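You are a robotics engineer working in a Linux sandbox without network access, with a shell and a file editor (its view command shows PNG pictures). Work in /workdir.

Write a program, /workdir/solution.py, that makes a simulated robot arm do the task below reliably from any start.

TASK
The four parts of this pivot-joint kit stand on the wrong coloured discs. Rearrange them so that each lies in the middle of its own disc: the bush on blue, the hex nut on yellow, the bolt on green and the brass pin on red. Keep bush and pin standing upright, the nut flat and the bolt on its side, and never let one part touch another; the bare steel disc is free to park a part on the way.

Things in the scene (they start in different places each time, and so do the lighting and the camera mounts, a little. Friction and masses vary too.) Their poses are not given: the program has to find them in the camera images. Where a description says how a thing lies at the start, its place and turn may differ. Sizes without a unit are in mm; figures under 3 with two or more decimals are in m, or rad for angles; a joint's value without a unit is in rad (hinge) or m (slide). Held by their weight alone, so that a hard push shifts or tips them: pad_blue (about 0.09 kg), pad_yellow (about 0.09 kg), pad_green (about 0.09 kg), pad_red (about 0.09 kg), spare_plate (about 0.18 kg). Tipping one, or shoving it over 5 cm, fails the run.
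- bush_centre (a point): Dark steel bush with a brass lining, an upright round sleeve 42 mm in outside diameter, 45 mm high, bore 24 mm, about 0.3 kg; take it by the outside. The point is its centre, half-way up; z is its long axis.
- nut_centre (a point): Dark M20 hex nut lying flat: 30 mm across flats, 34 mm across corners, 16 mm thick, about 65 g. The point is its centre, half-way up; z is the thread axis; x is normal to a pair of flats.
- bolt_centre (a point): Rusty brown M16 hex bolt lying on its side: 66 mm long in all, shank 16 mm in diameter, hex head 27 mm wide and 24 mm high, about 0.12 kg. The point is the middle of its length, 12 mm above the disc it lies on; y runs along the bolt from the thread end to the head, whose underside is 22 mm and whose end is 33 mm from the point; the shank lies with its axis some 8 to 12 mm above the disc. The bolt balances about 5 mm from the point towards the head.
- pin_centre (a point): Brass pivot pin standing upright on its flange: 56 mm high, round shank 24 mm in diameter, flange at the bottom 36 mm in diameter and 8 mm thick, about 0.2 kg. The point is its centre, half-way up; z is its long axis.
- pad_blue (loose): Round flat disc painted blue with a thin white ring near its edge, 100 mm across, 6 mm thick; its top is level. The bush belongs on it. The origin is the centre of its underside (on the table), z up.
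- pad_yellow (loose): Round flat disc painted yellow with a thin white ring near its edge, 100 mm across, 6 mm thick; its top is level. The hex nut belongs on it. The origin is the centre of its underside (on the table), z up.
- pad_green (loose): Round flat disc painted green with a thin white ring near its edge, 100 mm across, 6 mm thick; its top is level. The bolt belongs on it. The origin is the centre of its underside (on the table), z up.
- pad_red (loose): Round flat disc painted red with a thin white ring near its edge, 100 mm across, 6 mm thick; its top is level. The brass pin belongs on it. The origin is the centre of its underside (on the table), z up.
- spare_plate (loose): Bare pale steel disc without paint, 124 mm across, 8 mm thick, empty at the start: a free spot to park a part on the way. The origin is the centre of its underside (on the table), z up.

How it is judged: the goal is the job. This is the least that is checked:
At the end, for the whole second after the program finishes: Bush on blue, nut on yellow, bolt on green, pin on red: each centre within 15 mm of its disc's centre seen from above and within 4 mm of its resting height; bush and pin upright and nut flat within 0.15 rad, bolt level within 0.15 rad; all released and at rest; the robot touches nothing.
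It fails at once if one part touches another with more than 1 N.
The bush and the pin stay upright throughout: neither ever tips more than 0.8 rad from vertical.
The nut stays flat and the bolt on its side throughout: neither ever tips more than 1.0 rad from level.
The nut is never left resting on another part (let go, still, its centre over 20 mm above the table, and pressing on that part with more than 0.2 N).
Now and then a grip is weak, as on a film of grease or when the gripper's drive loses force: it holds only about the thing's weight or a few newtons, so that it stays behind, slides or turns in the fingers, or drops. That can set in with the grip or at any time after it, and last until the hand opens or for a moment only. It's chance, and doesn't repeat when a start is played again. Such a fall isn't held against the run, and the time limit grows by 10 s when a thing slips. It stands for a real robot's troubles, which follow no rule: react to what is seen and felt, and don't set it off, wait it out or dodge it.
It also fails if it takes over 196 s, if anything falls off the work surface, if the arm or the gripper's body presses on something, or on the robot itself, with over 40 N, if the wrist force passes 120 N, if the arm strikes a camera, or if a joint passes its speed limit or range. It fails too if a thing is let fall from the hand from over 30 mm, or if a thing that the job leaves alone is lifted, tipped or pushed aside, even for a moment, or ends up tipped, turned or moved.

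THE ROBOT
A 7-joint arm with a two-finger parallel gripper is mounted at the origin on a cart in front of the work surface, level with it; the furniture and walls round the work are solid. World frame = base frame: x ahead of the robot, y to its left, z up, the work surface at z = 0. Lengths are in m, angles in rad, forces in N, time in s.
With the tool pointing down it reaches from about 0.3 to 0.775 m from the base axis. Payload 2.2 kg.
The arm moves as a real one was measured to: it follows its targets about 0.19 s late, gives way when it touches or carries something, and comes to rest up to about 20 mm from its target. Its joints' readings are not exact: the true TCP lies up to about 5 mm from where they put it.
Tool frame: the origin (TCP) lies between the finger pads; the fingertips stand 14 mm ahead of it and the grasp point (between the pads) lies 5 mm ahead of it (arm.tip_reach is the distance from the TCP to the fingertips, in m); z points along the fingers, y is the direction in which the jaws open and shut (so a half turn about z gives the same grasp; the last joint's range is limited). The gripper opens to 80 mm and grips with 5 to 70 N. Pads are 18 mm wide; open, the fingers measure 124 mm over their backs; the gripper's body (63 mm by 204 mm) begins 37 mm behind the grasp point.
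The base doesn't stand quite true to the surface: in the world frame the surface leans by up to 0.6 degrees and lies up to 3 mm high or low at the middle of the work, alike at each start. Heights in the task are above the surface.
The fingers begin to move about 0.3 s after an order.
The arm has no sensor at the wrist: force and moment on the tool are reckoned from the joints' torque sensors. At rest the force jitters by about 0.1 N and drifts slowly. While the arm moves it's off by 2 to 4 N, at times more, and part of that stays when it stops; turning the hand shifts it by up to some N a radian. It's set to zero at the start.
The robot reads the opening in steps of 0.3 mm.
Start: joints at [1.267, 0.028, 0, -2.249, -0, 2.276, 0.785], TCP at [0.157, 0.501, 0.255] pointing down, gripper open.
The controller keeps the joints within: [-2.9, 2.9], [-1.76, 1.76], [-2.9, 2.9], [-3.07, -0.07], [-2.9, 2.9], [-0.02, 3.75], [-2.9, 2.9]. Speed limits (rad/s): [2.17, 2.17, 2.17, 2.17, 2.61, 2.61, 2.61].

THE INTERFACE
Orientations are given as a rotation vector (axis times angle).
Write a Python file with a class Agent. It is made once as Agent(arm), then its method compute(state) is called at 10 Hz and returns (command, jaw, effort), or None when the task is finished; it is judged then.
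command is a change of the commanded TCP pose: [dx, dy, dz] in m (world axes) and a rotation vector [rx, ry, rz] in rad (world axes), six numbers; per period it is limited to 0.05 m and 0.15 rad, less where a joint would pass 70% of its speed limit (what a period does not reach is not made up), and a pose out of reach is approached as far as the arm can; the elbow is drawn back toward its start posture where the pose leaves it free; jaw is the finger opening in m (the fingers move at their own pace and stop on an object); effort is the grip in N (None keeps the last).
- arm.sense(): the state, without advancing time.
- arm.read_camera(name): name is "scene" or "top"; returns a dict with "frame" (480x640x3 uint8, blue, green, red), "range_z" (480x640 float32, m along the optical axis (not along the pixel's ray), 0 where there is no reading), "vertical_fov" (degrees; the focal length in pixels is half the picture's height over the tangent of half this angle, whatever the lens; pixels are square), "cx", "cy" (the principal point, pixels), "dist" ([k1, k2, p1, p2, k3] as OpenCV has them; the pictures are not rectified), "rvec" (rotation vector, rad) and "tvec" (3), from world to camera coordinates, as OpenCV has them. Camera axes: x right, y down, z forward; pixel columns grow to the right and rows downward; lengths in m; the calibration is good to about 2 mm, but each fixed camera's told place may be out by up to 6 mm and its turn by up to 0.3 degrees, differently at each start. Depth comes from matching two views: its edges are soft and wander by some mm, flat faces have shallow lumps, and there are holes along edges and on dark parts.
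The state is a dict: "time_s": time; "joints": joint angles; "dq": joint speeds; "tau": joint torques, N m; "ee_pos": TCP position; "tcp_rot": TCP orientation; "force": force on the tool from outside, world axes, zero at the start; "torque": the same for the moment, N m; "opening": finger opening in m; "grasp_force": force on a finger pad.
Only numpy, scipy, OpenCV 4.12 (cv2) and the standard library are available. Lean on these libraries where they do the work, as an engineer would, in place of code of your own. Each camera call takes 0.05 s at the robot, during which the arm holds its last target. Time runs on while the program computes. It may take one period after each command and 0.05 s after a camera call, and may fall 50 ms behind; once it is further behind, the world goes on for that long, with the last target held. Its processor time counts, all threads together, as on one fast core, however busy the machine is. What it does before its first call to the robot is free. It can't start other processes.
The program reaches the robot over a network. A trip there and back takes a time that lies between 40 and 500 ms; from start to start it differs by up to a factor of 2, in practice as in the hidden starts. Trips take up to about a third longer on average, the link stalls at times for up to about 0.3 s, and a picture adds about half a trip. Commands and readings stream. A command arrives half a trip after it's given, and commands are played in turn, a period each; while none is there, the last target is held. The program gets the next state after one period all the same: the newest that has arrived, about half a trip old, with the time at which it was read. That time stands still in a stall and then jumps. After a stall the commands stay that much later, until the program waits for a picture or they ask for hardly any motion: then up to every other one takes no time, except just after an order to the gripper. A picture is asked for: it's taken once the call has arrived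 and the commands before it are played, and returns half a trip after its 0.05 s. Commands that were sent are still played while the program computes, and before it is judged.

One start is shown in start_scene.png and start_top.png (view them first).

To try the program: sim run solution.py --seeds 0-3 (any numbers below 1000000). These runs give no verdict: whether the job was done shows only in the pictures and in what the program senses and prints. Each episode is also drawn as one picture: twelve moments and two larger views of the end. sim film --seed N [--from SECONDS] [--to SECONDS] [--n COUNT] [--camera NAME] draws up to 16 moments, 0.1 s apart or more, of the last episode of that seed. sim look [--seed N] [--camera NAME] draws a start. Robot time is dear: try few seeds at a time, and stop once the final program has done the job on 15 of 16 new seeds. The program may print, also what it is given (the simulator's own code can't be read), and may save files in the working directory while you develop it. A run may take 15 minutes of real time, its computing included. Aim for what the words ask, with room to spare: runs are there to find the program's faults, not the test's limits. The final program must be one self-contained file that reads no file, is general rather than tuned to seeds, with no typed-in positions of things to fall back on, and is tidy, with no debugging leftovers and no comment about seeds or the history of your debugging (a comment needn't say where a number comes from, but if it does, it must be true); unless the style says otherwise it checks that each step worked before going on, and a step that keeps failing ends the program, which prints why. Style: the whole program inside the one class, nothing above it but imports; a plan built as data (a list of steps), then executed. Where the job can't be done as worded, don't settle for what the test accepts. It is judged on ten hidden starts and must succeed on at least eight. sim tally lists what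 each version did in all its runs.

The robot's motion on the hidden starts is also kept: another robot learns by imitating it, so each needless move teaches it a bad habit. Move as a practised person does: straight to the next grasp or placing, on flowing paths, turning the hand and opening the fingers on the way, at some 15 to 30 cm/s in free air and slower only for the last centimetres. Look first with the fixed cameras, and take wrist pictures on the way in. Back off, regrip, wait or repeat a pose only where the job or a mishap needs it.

View /workdir/start_scene.png

View /workdir/start_top.png

```bash
cd /workdir; ls -la; sim --help; sim run --help; sim look --help; sim film --help; nproc; python3 -V
```

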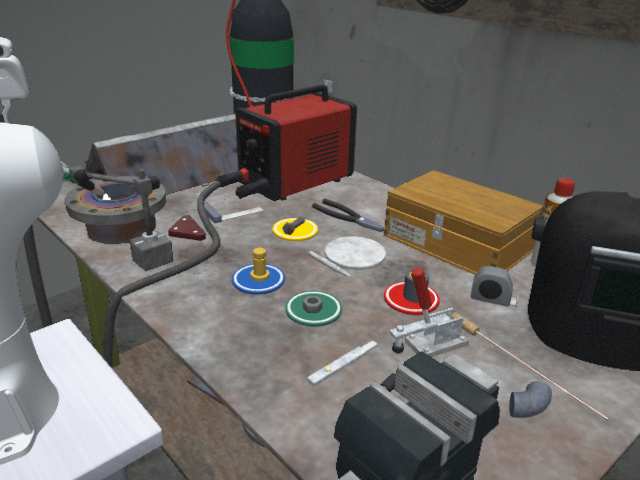

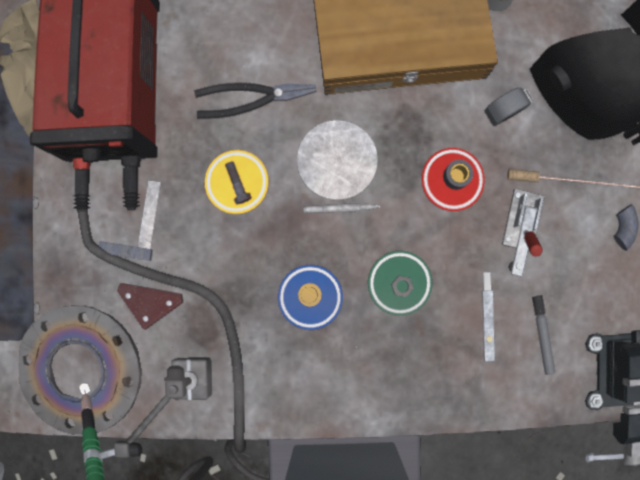

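```text
total 832
drwxr-xr-x  3 agent agent   4096 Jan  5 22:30 .
drwxr-xr-x 23 root  root    4096 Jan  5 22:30 ..
drwxr-xr-x  2 agent agent   4096 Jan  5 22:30 pics
-rw-r--r--  1 agent agent 491399 Jan  1  1970 start_scene.png
-rw-r--r--  1 agent agent 347168 Jan  1  1970 start_top.png
usage: sim [-h] {run,look,film,tally} ...

positional arguments:
  {run,look,film,tally}

options:
  -h, --help            show this help message and exit
usage: sim run [-h] [--seeds SEEDS] [--film] program

positional arguments:
  program

options:
  -h, --help     show this help message and exit
  --seeds SEEDS
  --film
usage: sim look [-h] [--seed SEED] [--camera CAMERA]

options:
  -h, --help       show this help message and exit
  --seed SEED
  --camera CAMERA
usage: sim film [-h] [--seed SEED] [--from START] [--to STOP] [--n N]
                [--camera CAMERA]

options:
  -h, --help       show this help message and exit
  --seed SEED
  --from START
  --to STOP
  --n N
  --camera CAMERA
4
Python 3.13.15
```

```bash
cd /workdir; mkdir -p data; cat > cap.py <<'E'
import numpy as np, pickle, time, os
class Agent:
    def __init__(s, arm):
        s.arm=arm
    def compute(s, st):
        d={'st':st,'top':[s.arm.read_camera('top') for _ in range(3)],'scene':[s.arm.read_camera('scene') for _ in range(2)]}
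        print(st, s.arm.sense(), [a for a in dir(s.arm) if a[0]!='_'], s.arm.tip_reach)
        for c in('top','scene'): print({k:v for k,v in d[c][0].items() if k not in('frame','range_z')})
        pickle.dump(d,open('data/c_%d.pkl'%time.time_ns(),'wb'))
        return None
E
time sim run cap.py --seeds 0-7; ls data pics; sim tally
```

```text
seed 0: ran (3.38 s)
  peaks (forces smoothed over 0.04 s; joint_speed as a share of its limit): {'wrist_N': 0.03, 'joint_speed': 0.0}
  printed:
    {'time_s': 0.0, 'joints': array([ 1.26689452e+00,  3.40604891e-02,  1.10642815e-04, -2.24792047e+00,
           -1.86316048e-05,  2.27633090e+00,  7.85410458e-01]), 'dq': array([-6.86941641e-04, -1.56752284e-04, -5.65727473e-04, -1.93034418e-04,
            2.26623629e-04,  7.38329771e-04,  5.78629451e-05]), 'tau': array([  0.23964628, -30.2741525 ,   0.28825295,  21.35216196,
             0.46933985,   2.4535747 ,  -0.04892046]), 'ee_pos': array([0.15699454, 0.50078261, 0.25176549]), 'tcp_rot': array([ 2.52928727,  1.85774129, -0.00713564]), 'force': array([0., 0., 0.]), 'torque': array([-0.00352302, -0.00227882, -0.00529918]), 'grasp_force': 0.0, 'opening': 0.080367} {'time_s': 1.9667, 'joints': array([ 1.26690017e+00,  3.40672696e-02,  1.03039183e-04, -2.24792489e+00,
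           -1.71046985e-05,  2.27634980e+00,  7.85408433e-01]), 'dq': array([-1.71181629e-04, -4.74435921e-06,  3.58663318e-04,  5.63980361e-05,
           -5.01094041e-04, -3.70220577e-04,  1.96127776e-04]), 'tau': array([  0.30451454, -30.3098822 ,   0.35177187,  21.3867399 ,
             0.49133946,   2.46704896,  -0.06488326]), 'ee_pos': array([0.15699587, 0.50078387, 0.25176166]), 'tcp_rot': array([ 2.5292924 ,  1.85774327, -0.00712678]), 'force': array([ 0.1306013 , -0.05122837,  0.03283116]), 'torque': array([-0.00143929, -0.01441279, -0.00594415]), 'grasp_force': 0.0, 'opening': 0.080367} ['MotionError', 'read_camera', 'sense', 'tip_reach'] 0.0136
    {'vertical_fov': 30.115355500936506, 'cx': 318.5560178864012, 'cy': 226.7465977897824, 'dist': array([-0.40859187,  0.        ,  0.        ,  0.        ,  0.        ]), 'rvec': array([ 2.17812814, -2.17227791,  0.09898257]), 'tvec': array([0.03120979, 0.57831409, 1.31467123])}
    {'vertical_fov': 45.15661023847905, 'cx': 316.09650715513925, 'cy': 238.6828873410601, 'dist': array([0.06404225, 0.        , 0.        , 0.        , 0.        ]), 'rvec': array([ 1.94679485, -0.75024942,  0.42039827]), 'tvec': array([-0.41052221,  0.22541612,  0.77836944])}
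seed 1: ran (2.77 s)
  peaks (forces smoothed over 0.04 s; joint_speed as a share of its limit): {'wrist_N': 0.03, 'joint_speed': 0.0}
  printed:
    {'time_s': 0.0, 'joints': array([ 1.26690122e+00,  3.40666237e-02,  1.01307577e-04, -2.24792713e+00,
           -1.67406605e-05,  2.27634861e+00,  7.85397227e-01]), 'dq': array([-5.88122689e-04,  9.42124740e-05,  7.23557690e-04,  3.91573658e-04,
            3.11450483e-04,  2.25382259e-04,  2.51467285e-04]), 'tau': array([  0.24198351, -30.25676133,   0.29661352,  21.3728642 ,
             0.48483169,   2.46025413,  -0.04919276]), 'ee_pos': array([0.15699586, 0.50078274, 0.25176093]), 'tcp_rot': array([ 2.52928168,  1.85775541, -0.00713052]), 'force': array([0., 0., 0.]), 'torque': array([ 0.00522929, -0.01196437,  0.00353978]), 'grasp_force': 0.0, 'opening': 0.080367} {'time_s': 1.3833, 'joints': array([ 1.26690088e+00,  3.40670502e-02,  9.93564752e-05, -2.24791549e+00,
           -1.71865173e-05,  2.27634133e+00,  7.85396973e-01]), 'dq': array([ 5.21600341e-05, -4.87749129e-04,  1.48427059e-04,  5.22253603e-04,
            3.28931761e-05,  3.19314825e-05, -1.63796428e-05]), 'tau': array([  0.23113279, -30.24206224,   0.23689157,  21.34012978,
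             0.46083793,   2.4561712 ,  -0.05581772]), 'ee_pos': array([0.15699797, 0.50078528, 0.2517651 ]), 'tcp_rot': array([ 2.52928493,  1.8577544 , -0.00712518]), 'force': array([-0.03494528,  0.08470118,  0.01393555]), 'torque': array([ 0.00238831, -0.00615002, -0.0003014 ]), 'grasp_force': 0.0, 'opening': 0.080367} ['MotionError', 'read_camera', 'sense', 'tip_reach'] 0.0136
    {'vertical_fov': 30.115355500936506, 'cx': 318.5560178864012, 'cy': 226.7465977897824, 'dist': array([-0.40859187,  0.        ,  0.        ,  0.        ,  0.        ]), 'rvec': array([ 2.1689816 , -2.21103483,  0.07749961]), 'tvec': array([0.02567402, 0.54482439, 1.32412243])}
    {'vertical_fov': 45.15661023847905, 'cx': 316.09650715513925, 'cy': 238.6828873410601, 'dist': array([0.06404225, 0.        , 0.        , 0.        , 0.        ]), 'rvec': array([ 1.95532459, -0.7321442 ,  0.44495297]), 'tvec': array([-0.4230683 ,  0.23052543,  0.75389488])}
seed 2: ran (2.71 s)
  peaks (forces smoothed over 0.04 s; joint_speed as a share of its limit): {'wrist_N': 0.03, 'joint_speed': 0.0}
  printed:
    {'time_s': 0.0, 'joints': array([ 1.26691023e+00,  3.40668528e-02,  1.05612822e-04, -2.24792109e+00,
           -2.40234625e-05,  2.27635398e+00,  7.85401688e-01]), 'dq': array([ 4.10083921e-04,  3.63836473e-04,  3.98909905e-04, -6.85691878e-04,
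            2.28028874e-04, -1.19426732e-04,  4.25761568e-05]), 'tau': array([  0.23933254, -30.27272445,   0.27062104,  21.35197226,
             0.47410435,   2.45475501,  -0.06773176]), 'ee_pos': array([0.15699091, 0.50078793, 0.25176388]), 'tcp_rot': array([ 2.5292709 ,  1.85777395, -0.00711134]), 'force': array([0., 0., 0.]), 'torque': array([ 0.00131698,  0.00687076, -0.00374207]), 'grasp_force': 0.0, 'opening': 0.080367} {'time_s': 1.3417, 'joints': array([ 1.26690187e+00,  3.40597880e-02,  9.50962677e-05, -2.24792886e+00,
           -1.25647011e-05,  2.27634251e+00,  7.85402592e-01]), 'dq': array([-1.44825371e-04,  1.57155230e-04,  8.71383475e-05, -3.28563880e-04,
           -1.08302064e-04, -1.97239486e-04, -7.84524519e-05]), 'tau': array([  0.28050306, -30.22873628,   0.30378657,  21.34657199,
             0.4627712 ,   2.44834734,  -0.06855231]), 'ee_pos': array([0.15699785, 0.50078067, 0.25176324]), 'tcp_rot': array([ 2.52929579,  1.85773922, -0.00713454]), 'force': array([-0.01694696, -0.07352222,  0.08368809]), 'torque': array([ 0.0056346 , -0.01518796, -0.00161949]), 'grasp_force': 0.0, 'opening': 0.080367} ['MotionError', 'read_camera', 'sense', 'tip_reach'] 0.0136
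    {'vertical_fov': 30.115355500936506, 'cx': 318.5560178864012, 'cy': 226.7465977897824, 'dist': array([-0.40859187,  0.        ,  0.        ,  0.        ,  0.        ]), 'rvec': array([ 2.14154712, -2.20594653,  0.08957771]), 'tvec': array([0.03703034, 0.56168651, 1.34159141])}
    {'vertical_fov': 45.15661023847905, 'cx': 316.09650715513925, 'cy': 238.6828873410601, 'dist': array([0.06404225, 0.        , 0.        , 0.        , 0.        ]), 'rvec': array([ 1.96731842, -0.72615041,  0.44573665]), 'tvec': array([-0.42010307,  0.21224691,  0.78378772])}
seed 3: ran (2.91 s)
  peaks (forces smoothed over 0.04 s; joint_speed as a share of its limit): {'wrist_N': 0.03, 'joint_speed': 0.0}
  printed:
    {'time_s': 0.0, 'joints': array([ 1.26690373e+00,  3.40656484e-02,  9.89269955e-05, -2.24792185e+00,
           -7.73138212e-06,  2.27634508e+00,  7.85403799e-01]), 'dq': array([ 5.73413825e-05,  4.97207695e-04, -1.39425486e-04, -5.28351382e-04,
           -9.93682664e-05, -6.98740136e-04, -4.55494293e-05]), 'tau': array([  0.25698911, -30.26529782,   0.27970078,  21.33608972,
             0.47365221,   2.46484929,  -0.04556315]), 'ee_pos': array([0.15699537, 0.5007844 , 0.25176341]), 'tcp_rot': array([ 2.52929878,  1.85774403, -0.00713336]), 'force': array([0., 0., 0.]), 'torque': array([-0.00348032, -0.00483827, -0.00739856]), 'grasp_force': 0.0, 'opening': 0.080367} {'time_s': 1.5167, 'joints': array([ 1.26690251e+00,  3.40696339e-02,  1.00829136e-04, -2.24792753e+00,
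           -1.48790673e-05,  2.27634518e+00,  7.85394734e-01]), 'dq': array([-1.89372882e-04,  2.34098611e-04, -5.20979601e-04,  1.30696355e-04,
           -8.17745297e-05,  2.02618947e-04, -8.22759264e-05]), 'tau': array([  0.26466292, -30.28017417,   0.26784909,  21.39865666,
             0.48919819,   2.46561853,  -0.04554818]), 'ee_pos': array([0.15699495, 0.50078187, 0.25175888]), 'tcp_rot': array([ 2.52927737,  1.85775631, -0.00714048]), 'force': array([-0.07494774, -0.0060496 , -0.13268559]), 'torque': array([ 0.00093657, -0.00260339, -0.01149836]), 'grasp_force': 0.0, 'opening': 0.080367} ['MotionError', 'read_camera', 'sense', 'tip_reach'] 0.0136
    {'vertical_fov': 30.115355500936506, 'cx': 318.5560178864012, 'cy': 226.7465977897824, 'dist': array([-0.40859187,  0.        ,  0.        ,  0.        ,  0.        ]), 'rvec': array([ 2.16800075, -2.19557429,  0.07585278]), 'tvec': array([0.02656593, 0.55822199, 1.34331942])}
    {'vertical_fov': 45.15661023847905, 'cx': 316.09650715513925, 'cy': 238.6828873410601, 'dist': array([0.06404225, 0.        , 0.        , 0.        , 0.        ]), 'rvec': array([ 1.97467395, -0.68326559,  0.45174363]), 'tvec': array([-0.41489609,  0.21651368,  0.77712953])}
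seed 4: ran (2.98 s)
  peaks (forces smoothed over 0.04 s; joint_speed as a share of its limit): {'wrist_N': 0.03, 'joint_speed': 0.0}
  printed:
    {'time_s': 0.0, 'joints': array([ 1.26690279e+00,  3.40669055e-02,  1.03722579e-04, -2.24791648e+00,
           -1.53443160e-05,  2.27634462e+00,  7.85389273e-01]), 'dq': array([-2.06555655e-04, -1.76971143e-04, -3.16306084e-04, -3.36588274e-05,
            1.59810069e-04, -4.22933271e-04, -4.73015556e-05]), 'tau': array([  0.24557366, -30.28679921,   0.27334548,  21.3551616 ,
             0.46574075,   2.47765014,  -0.07194477]), 'ee_pos': array([0.15699473, 0.50078661, 0.25176503]), 'tcp_rot': array([ 2.52927524,  1.85777216, -0.00712354]), 'force': array([0., 0., 0.]), 'torque': array([ 0.0137422 , -0.00987022,  0.01475756]), 'grasp_force': 0.0, 'opening': 0.080367} {'time_s': 1.5917, 'joints': array([ 1.26690073e+00,  3.40570319e-02,  9.60725910e-05, -2.24792664e+00,
           -1.52654549e-05,  2.27634383e+00,  7.85387217e-01]), 'dq': array([-0.00065871,  0.00051061,  0.00030888,  0.00025147, -0.00054405,
           -0.00033653,  0.00038772]), 'tau': array([  0.25591639, -30.22099559,   0.28323479,  21.29352549,
             0.46654086,   2.44714154,  -0.05107413]), 'ee_pos': array([0.15699859, 0.50078188, 0.25176576]), 'tcp_rot': array([ 2.52928177,  1.85776197, -0.00712473]), 'force': array([ 0.13156661,  0.10838076, -0.03745663]), 'torque': array([ 0.01173516, -0.00993708,  0.00188486]), 'grasp_force': 0.0, 'opening': 0.080367} ['MotionError', 'read_camera', 'sense', 'tip_reach'] 0.0136
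    {'vertical_fov': 30.115355500936506, 'cx': 318.5560178864012, 'cy': 226.7465977897824, 'dist': array([-0.40859187,  0.        ,  0.        ,  0.        ,  0.        ]), 'rvec': array([ 2.14018276, -2.21036592,  0.10753797]), 'tvec': array([0.03197083, 0.58278943, 1.3047897 ])}
    {'vertical_fov': 45.15661023847905, 'cx': 316.09650715513925, 'cy': 238.6828873410601, 'dist': array([0.06404225, 0.        , 0.        , 0.        , 0.        ]), 'rvec': array([ 1.98705501, -0.74177565,  0.44417394]), 'tvec': array([-0.42133429,  0.22253959,  0.76951206])}
seed 5: ran (3.06 s)
  peaks (forces smoothed over 0.04 s; joint_speed as a share of its limit): {'wrist_N': 0.03, 'joint_speed': 0.0}
  printed:
    {'time_s': 0.0, 'joints': array([ 1.26690424e+00,  3.40598077e-02,  1.01982021e-04, -2.24793206e+00,
           -1.40727033e-05,  2.27633621e+00,  7.85387245e-01]), 'dq': array([-0.00034263, -0.0004759 ,  0.00019943, -0.00020357,  0.0001985 ,
           -0.00113987, -0.0004391 ]), 'tau': array([  0.25282748, -30.29102323,   0.28928476,  21.32808467,
             0.46260247,   2.45043594,  -0.04182339]), 'ee_pos': array([0.15699258, 0.50077964, 0.2517613 ]), 'tcp_rot': array([ 2.52926689,  1.85776779, -0.00714572]), 'force': array([0., 0., 0.]), 'torque': array([-0.00116137,  0.00310863,  0.00498317]), 'grasp_force': 0.0, 'opening': 0.080367} {'time_s': 1.6667, 'joints': array([ 1.26689749e+00,  3.40671873e-02,  1.02582866e-04, -2.24793182e+00,
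           -2.08476413e-05,  2.27634822e+00,  7.85388501e-01]), 'dq': array([-1.81924609e-04,  6.91085744e-05, -7.03740173e-04, -6.16712429e-05,
           -8.17689951e-05,  3.98887439e-04,  4.54487547e-06]), 'tau': array([ 2.48065681e-01, -3.03004875e+01,  2.56842403e-01,  2.14181050e+01,
            4.88325388e-01,  2.48363632e+00, -2.33978670e-02]), 'ee_pos': array([0.15699688, 0.50078036, 0.25175858]), 'tcp_rot': array([ 2.5292687 ,  1.8577633 , -0.00713481]), 'force': array([-0.1448377 , -0.08648672, -0.12167992]), 'torque': array([-0.03344785,  0.00337663,  0.00984396]), 'grasp_force': 0.0, 'opening': 0.080367} ['MotionError', 'read_camera', 'sense', 'tip_reach'] 0.0136
    {'vertical_fov': 30.115355500936506, 'cx': 318.5560178864012, 'cy': 226.7465977897824, 'dist': array([-0.40859187,  0.        ,  0.        ,  0.        ,  0.        ]), 'rvec': array([ 2.1486978 , -2.19265843,  0.11081789]), 'tvec': array([0.02885082, 0.56768885, 1.33467894])}
    {'vertical_fov': 45.15661023847905, 'cx': 316.09650715513925, 'cy': 238.6828873410601, 'dist': array([0.06404225, 0.        , 0.        , 0.        , 0.        ]), 'rvec': array([ 1.93042998, -0.74689477,  0.45041518]), 'tvec': array([-0.41187017,  0.25034422,  0.74548624])}
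seed 6: ran (3.13 s)
  peaks (forces smoothed over 0.04 s; joint_speed as a share of its limit): {'wrist_N': 0.03, 'joint_speed': 0.0}
  printed:
    {'time_s': 0.0, 'joints': array([ 1.26689392e+00,  3.40587082e-02,  1.01740241e-04, -2.24792472e+00,
           -2.62480517e-05,  2.27635282e+00,  7.85398827e-01]), 'dq': array([ 3.33774156e-05, -2.29873296e-04, -2.21713235e-04,  1.63261720e-05,
            3.81728864e-05, -4.64219837e-04,  1.66948624e-05]), 'tau': array([  0.26032222, -30.25766253,   0.28899515,  21.35528177,
             0.45491775,   2.4636695 ,  -0.06133494]), 'ee_pos': array([0.15700094, 0.50078373, 0.25176649]), 'tcp_rot': array([ 2.52928611,  1.85775423, -0.00710547]), 'force': array([0., 0., 0.]), 'torque': array([0.0060458 , 0.00220013, 0.00280408]), 'grasp_force': 0.0, 'opening': 0.080367} {'time_s': 1.75, 'joints': array([ 1.26689588e+00,  3.40679172e-02,  8.29625970e-05, -2.24792053e+00,
           -2.02638794e-05,  2.27635260e+00,  7.85402654e-01]), 'dq': array([-9.22793319e-05, -6.51187552e-05,  1.37955168e-04,  4.90935617e-04,
           -5.04836173e-05, -4.05385622e-04, -4.35881830e-04]), 'tau': array([ 2.46842471e-01, -3.02303876e+01,  2.64023472e-01,  2.13115957e+01,
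            4.93952554e-01,  2.47018417e+00, -2.34389477e-02]), 'ee_pos': array([0.15700909, 0.50078208, 0.25176345]), 'tcp_rot': array([ 2.52930894,  1.85772323, -0.00711575]), 'force': array([-0.1055365 ,  0.01600541,  0.00415744]), 'torque': array([-0.02050523, -0.01153159, -0.00684676]), 'grasp_force': 0.0, 'opening': 0.080367} ['MotionError', 'read_camera', 'sense', 'tip_reach'] 0.0136
    {'vertical_fov': 30.115355500936506, 'cx': 318.5560178864012, 'cy': 226.7465977897824, 'dist': array([-0.40859187,  0.        ,  0.        ,  0.        ,  0.        ]), 'rvec': array([ 2.20230975, -2.14862813,  0.08755971]), 'tvec': array([-0.00266661,  0.5556339 ,  1.33963915])}
    {'vertical_fov': 45.15661023847905, 'cx': 316.09650715513925, 'cy': 238.6828873410601, 'dist': array([0.06404225, 0.        , 0.        , 0.        , 0.        ]), 'rvec': array([ 1.95609798, -0.74779462,  0.43068377]), 'tvec': array([-0.41146522,  0.25548867,  0.76055109])}
seed 7: ran (3.03 s)
  peaks (forces smoothed over 0.04 s; joint_speed as a share of its limit): {'wrist_N': 0.03, 'joint_speed': 0.0}
  printed:
    {'time_s': 0.0, 'joints': array([ 1.26689637e+00,  3.40671338e-02,  1.00313974e-04, -2.24793463e+00,
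           -1.52903543e-05,  2.27633838e+00,  7.85398475e-01]), 'dq': array([ 1.94188924e-05,  1.82436778e-04,  5.48494943e-04, -5.80322701e-04,
            1.49652883e-04, -2.31904150e-05, -3.00361687e-04]), 'tau': array([  0.27533124, -30.28478359,   0.26007094,  21.37137547,
             0.46446205,   2.43487741,  -0.04764225]), 'ee_pos': array([0.15699712, 0.500777  , 0.25175654]), 'tcp_rot': array([ 2.5292811 ,  1.85773935, -0.00715457]), 'force': array([0., 0., 0.]), 'torque': array([-0.00737995,  0.00494224,  0.01338884]), 'grasp_force': 0.0, 'opening': 0.080367} {'time_s': 1.6417, 'joints': array([ 1.26689022e+00,  3.40637065e-02,  1.04164085e-04, -2.24792595e+00,
           -1.16359268e-05,  2.27634809e+00,  7.85398410e-01]), 'dq': array([ 1.14890472e-04,  1.58679721e-04, -8.31975978e-05, -2.22041157e-05,
           -1.73955805e-04,  4.71699131e-04, -6.12975738e-04]), 'tau': array([  0.19886894, -30.22245015,   0.25408578,  21.30253326,
             0.47297192,   2.40821074,  -0.07314177]), 'ee_pos': array([0.15699963, 0.50078219, 0.25176293]), 'tcp_rot': array([ 2.52929774,  1.85774257, -0.00712972]), 'force': array([0.00485064, 0.22055549, 0.041172  ]), 'torque': array([ 0.02352961,  0.00420899, -0.00791263]), 'grasp_force': 0.0, 'opening': 0.080367} ['MotionError', 'read_camera', 'sense', 'tip_reach'] 0.0136
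    {'vertical_fov': 30.115355500936506, 'cx': 318.5560178864012, 'cy': 226.7465977897824, 'dist': array([-0.40859187,  0.        ,  0.        ,  0.        ,  0.        ]), 'rvec': array([ 2.1830491 , -2.21359569,  0.1082744 ]), 'tvec': array([0.00292048, 0.55204433, 1.31735178])}
    {'vertical_fov': 45.15661023847905, 'cx': 316.09650715513925, 'cy': 238.6828873410601, 'dist': array([0.06404225, 0.        , 0.        , 0.        , 0.        ]), 'rvec': array([ 1.91959535, -0.75879382,  0.4596172 ]), 'tvec': array([-0.41999163,  0.24204633,  0.76203811])}
8 run
data:
c_1799188383775940031.pkl
c_1799188384005703457.pkl
c_1799188384509054934.pkl
c_1799188384532435022.pkl
c_1799188393268950820.pkl
c_1799188393842849483.pkl
c_1799188394136191134.pkl
c_1799188395357183793.pkl

pics:
version 1, cap.py: 8 runs, on seeds 0-7; peak wrist force 0 N, highest fall 0 mm, largest shift of a thing to be left alone 0 mm
The program as it stands hasn't run.

real	0m21.947s
user	0m0.028s
sys	0m0.012s
```

```bash
cd /workdir; cat > v.py <<'E'
import numpy as np, pickle, glob, cv2, os
tv={0:0.03120979,1:0.02567402,2:0.03703034,3:0.02656593,4:0.03197083,5:0.02885082,6:-0.00266661,7:0.00292048}
for f in glob.glob('data/c_*.pkl'):
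    d=pickle.load(open(f,'rb'))
    for k,v in tv.items():
        if abs(d['top'][0]['tvec'][0]-v)<1e-7: os.rename(f,'data/s%d.pkl'%k)
D=[pickle.load(open('data/s%d.pkl'%k,'rb')) for k in range(8)]
for c in('top','scene'):
    im=[d[c][0]['frame'] for d in D]; im.append(im[0]*0)
    cv2.imwrite(c+'_all.png',np.vstack([np.hstack(im[i:i+3]) for i in(0,3,6)]))
    R=cv2.Rodrigues(D[0][c][0]['rvec'])[0]; print(-R.T@D[0][c][0]['tvec'])
E
python3 v.py
```

View /workdir/top_all.png

View /workdir/scene_all.png

```text
[0.45692049 0.03307771 1.36158408]
[-0.06649997 -0.71610218  0.55495524]
```

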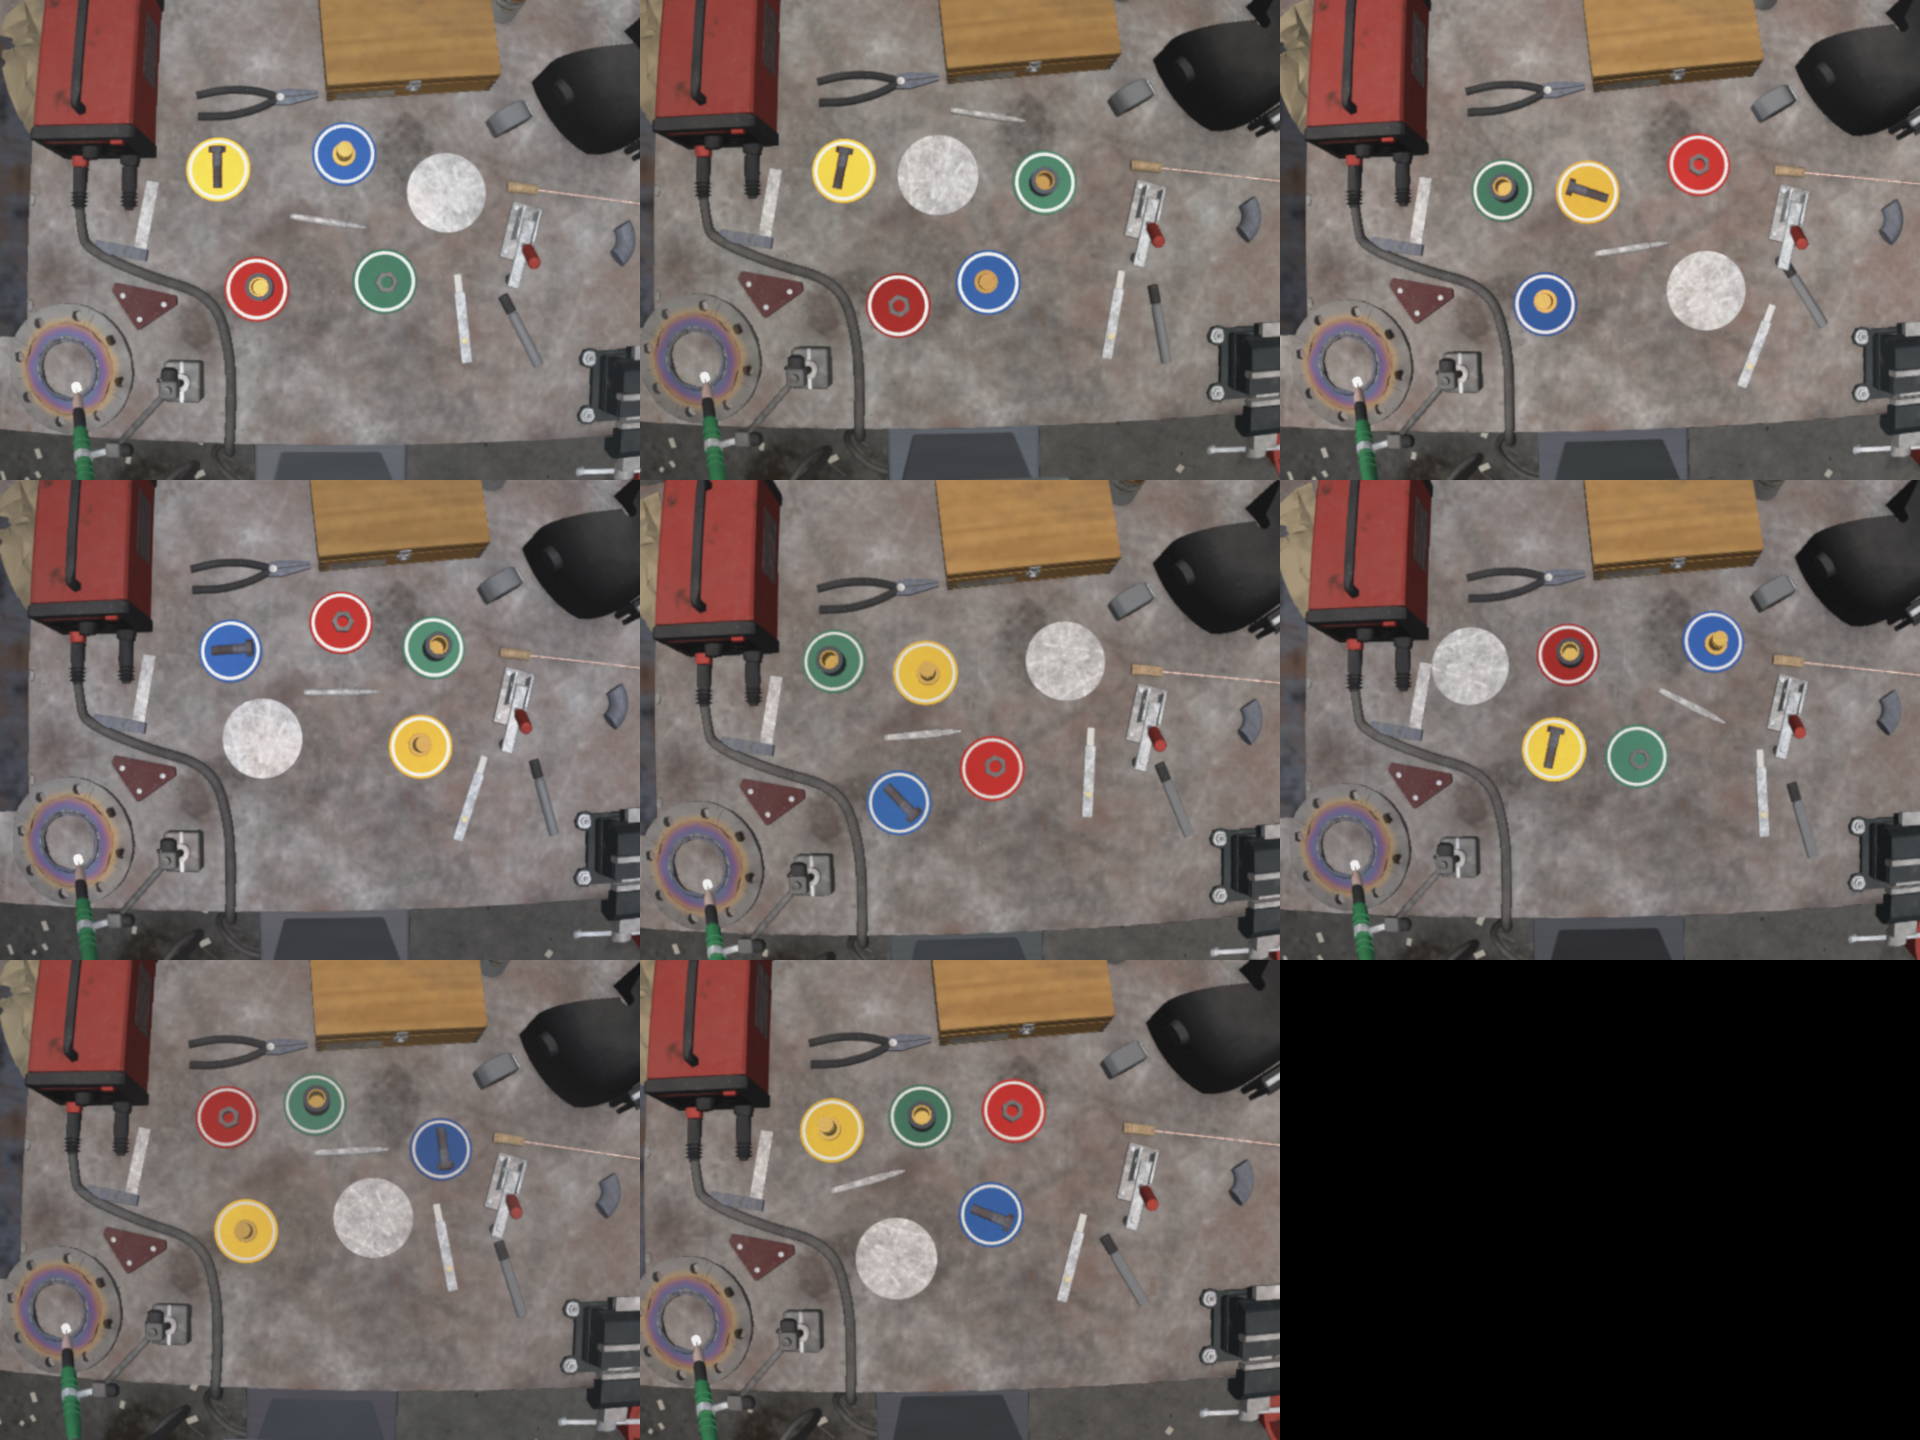

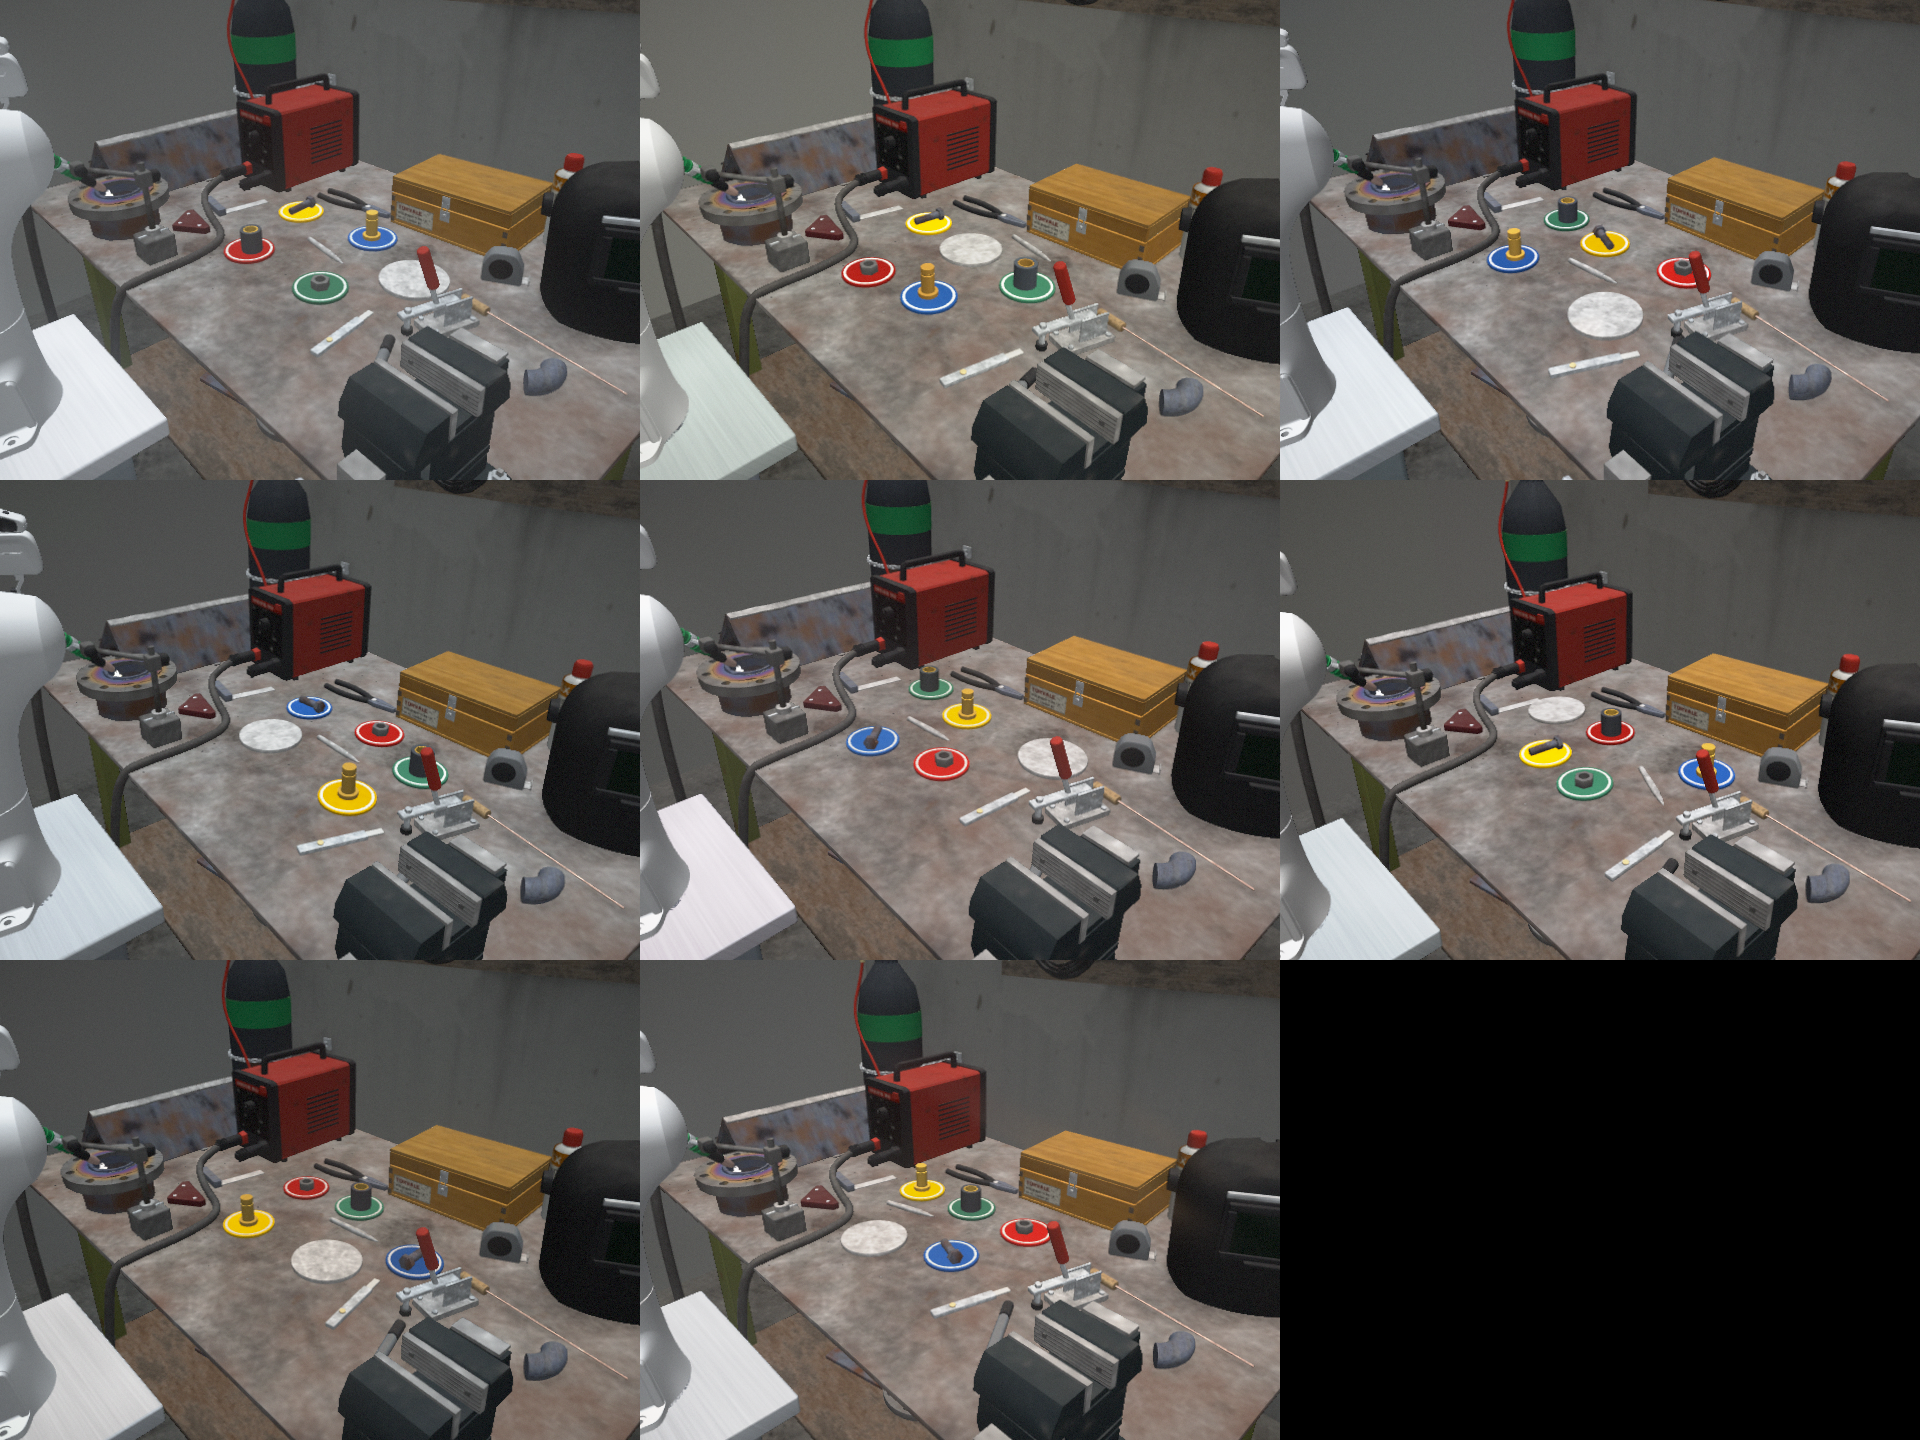

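```bash
cd /workdir; cat > u.py <<'E'
import numpy as np, pickle, cv2
def load(k): return pickle.load(open('data/s%d.pkl'%k,'rb'))
def K(c):
    f=240/np.tan(np.radians(c['vertical_fov'])/2); return np.array([[f,0,c['cx']],[0,f,c['cy']],[0,0,1]])
def cloud(c):
    u,v=np.meshgrid(np.arange(640.),np.arange(480.))
    n=cv2.undistortPointsIter(np.stack([u,v],-1).reshape(-1,1,2),K(c),c['dist'],None,None,(3,20,1e-6)).reshape(480,640,2)
    P=np.dstack([n,np.ones((480,640))])*c['range_z'][...,None]
    R=cv2.Rodrigues(c['rvec'])[0]
    W=(P-c['tvec'])@R; W[c['range_z']==0]=np.nan
    return W
def proj(c,P):
    return cv2.projectPoints(np.asarray(P,float).reshape(-1,1,3),c['rvec'],c['tvec'],K(c),c['dist'])[0].reshape(np.shape(P)[:-1]+(2,))
def col(z,lo,hi):
    im=cv2.applyColorMap(np.clip((np.nan_to_num(z)-lo)/(hi-lo)*255,0,255).astype(np.uint8),cv2.COLORMAP_TURBO); im[np.isnan(z)]=0; return im
E
cat > v.py <<'E'
from u import *
rows=[]
for k in (0,3,6):
    c=load(k)['top'][0]; W=cloud(c)
    a=np.hstack([c['frame'][100:340,170:500],col(W[100:340,170:500,2],-.01,.07)])
    rows.append(cv2.resize(a,None,fx=2.5,fy=2.5,interpolation=cv2.INTER_CUBIC))
cv2.imwrite('a.png',np.vstack(rows))
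d=load(3)
# height map
out=[]
for n in('top','scene'):
    W=cloud(d[n][0]).reshape(-1,3); W=W[~np.isnan(W[:,0])]
    H=np.full((180,280),np.nan); i=((0.95-W[:,0])/.005).astype(int); j=((0.7-W[:,1])/.005).astype(int)
    m=(i>=0)&(i<180)&(j>=0)&(j<280); np.fmax.at(H,(i[m],j[m]),W[m,2])
    im=cv2.resize(col(H,-.02,.25),None,fx=4,fy=4,interpolation=0)
    for x in np.arange(.1,1,.1): cv2.line(im,(0,int((.95-x)*800)),(1120,int((.95-x)*800)),(90,90,90)); cv2.putText(im,'%.1f'%x,(0,int((.95-x)*800)),0,.5,(255,255,255))
    for y in np.arange(-.6,.7,.1): cv2.line(im,(int((.7-y)*800),0),(int((.7-y)*800),720),(90,90,90)); cv2.putText(im,'%.1f'%y,(int((.7-y)*800),15),0,.5,(255,255,255))
    out.append(im)
cv2.imwrite('b.png',np.vstack(out))
E
python3 v.py
```

View /workdir/a.png

View /workdir/b.png

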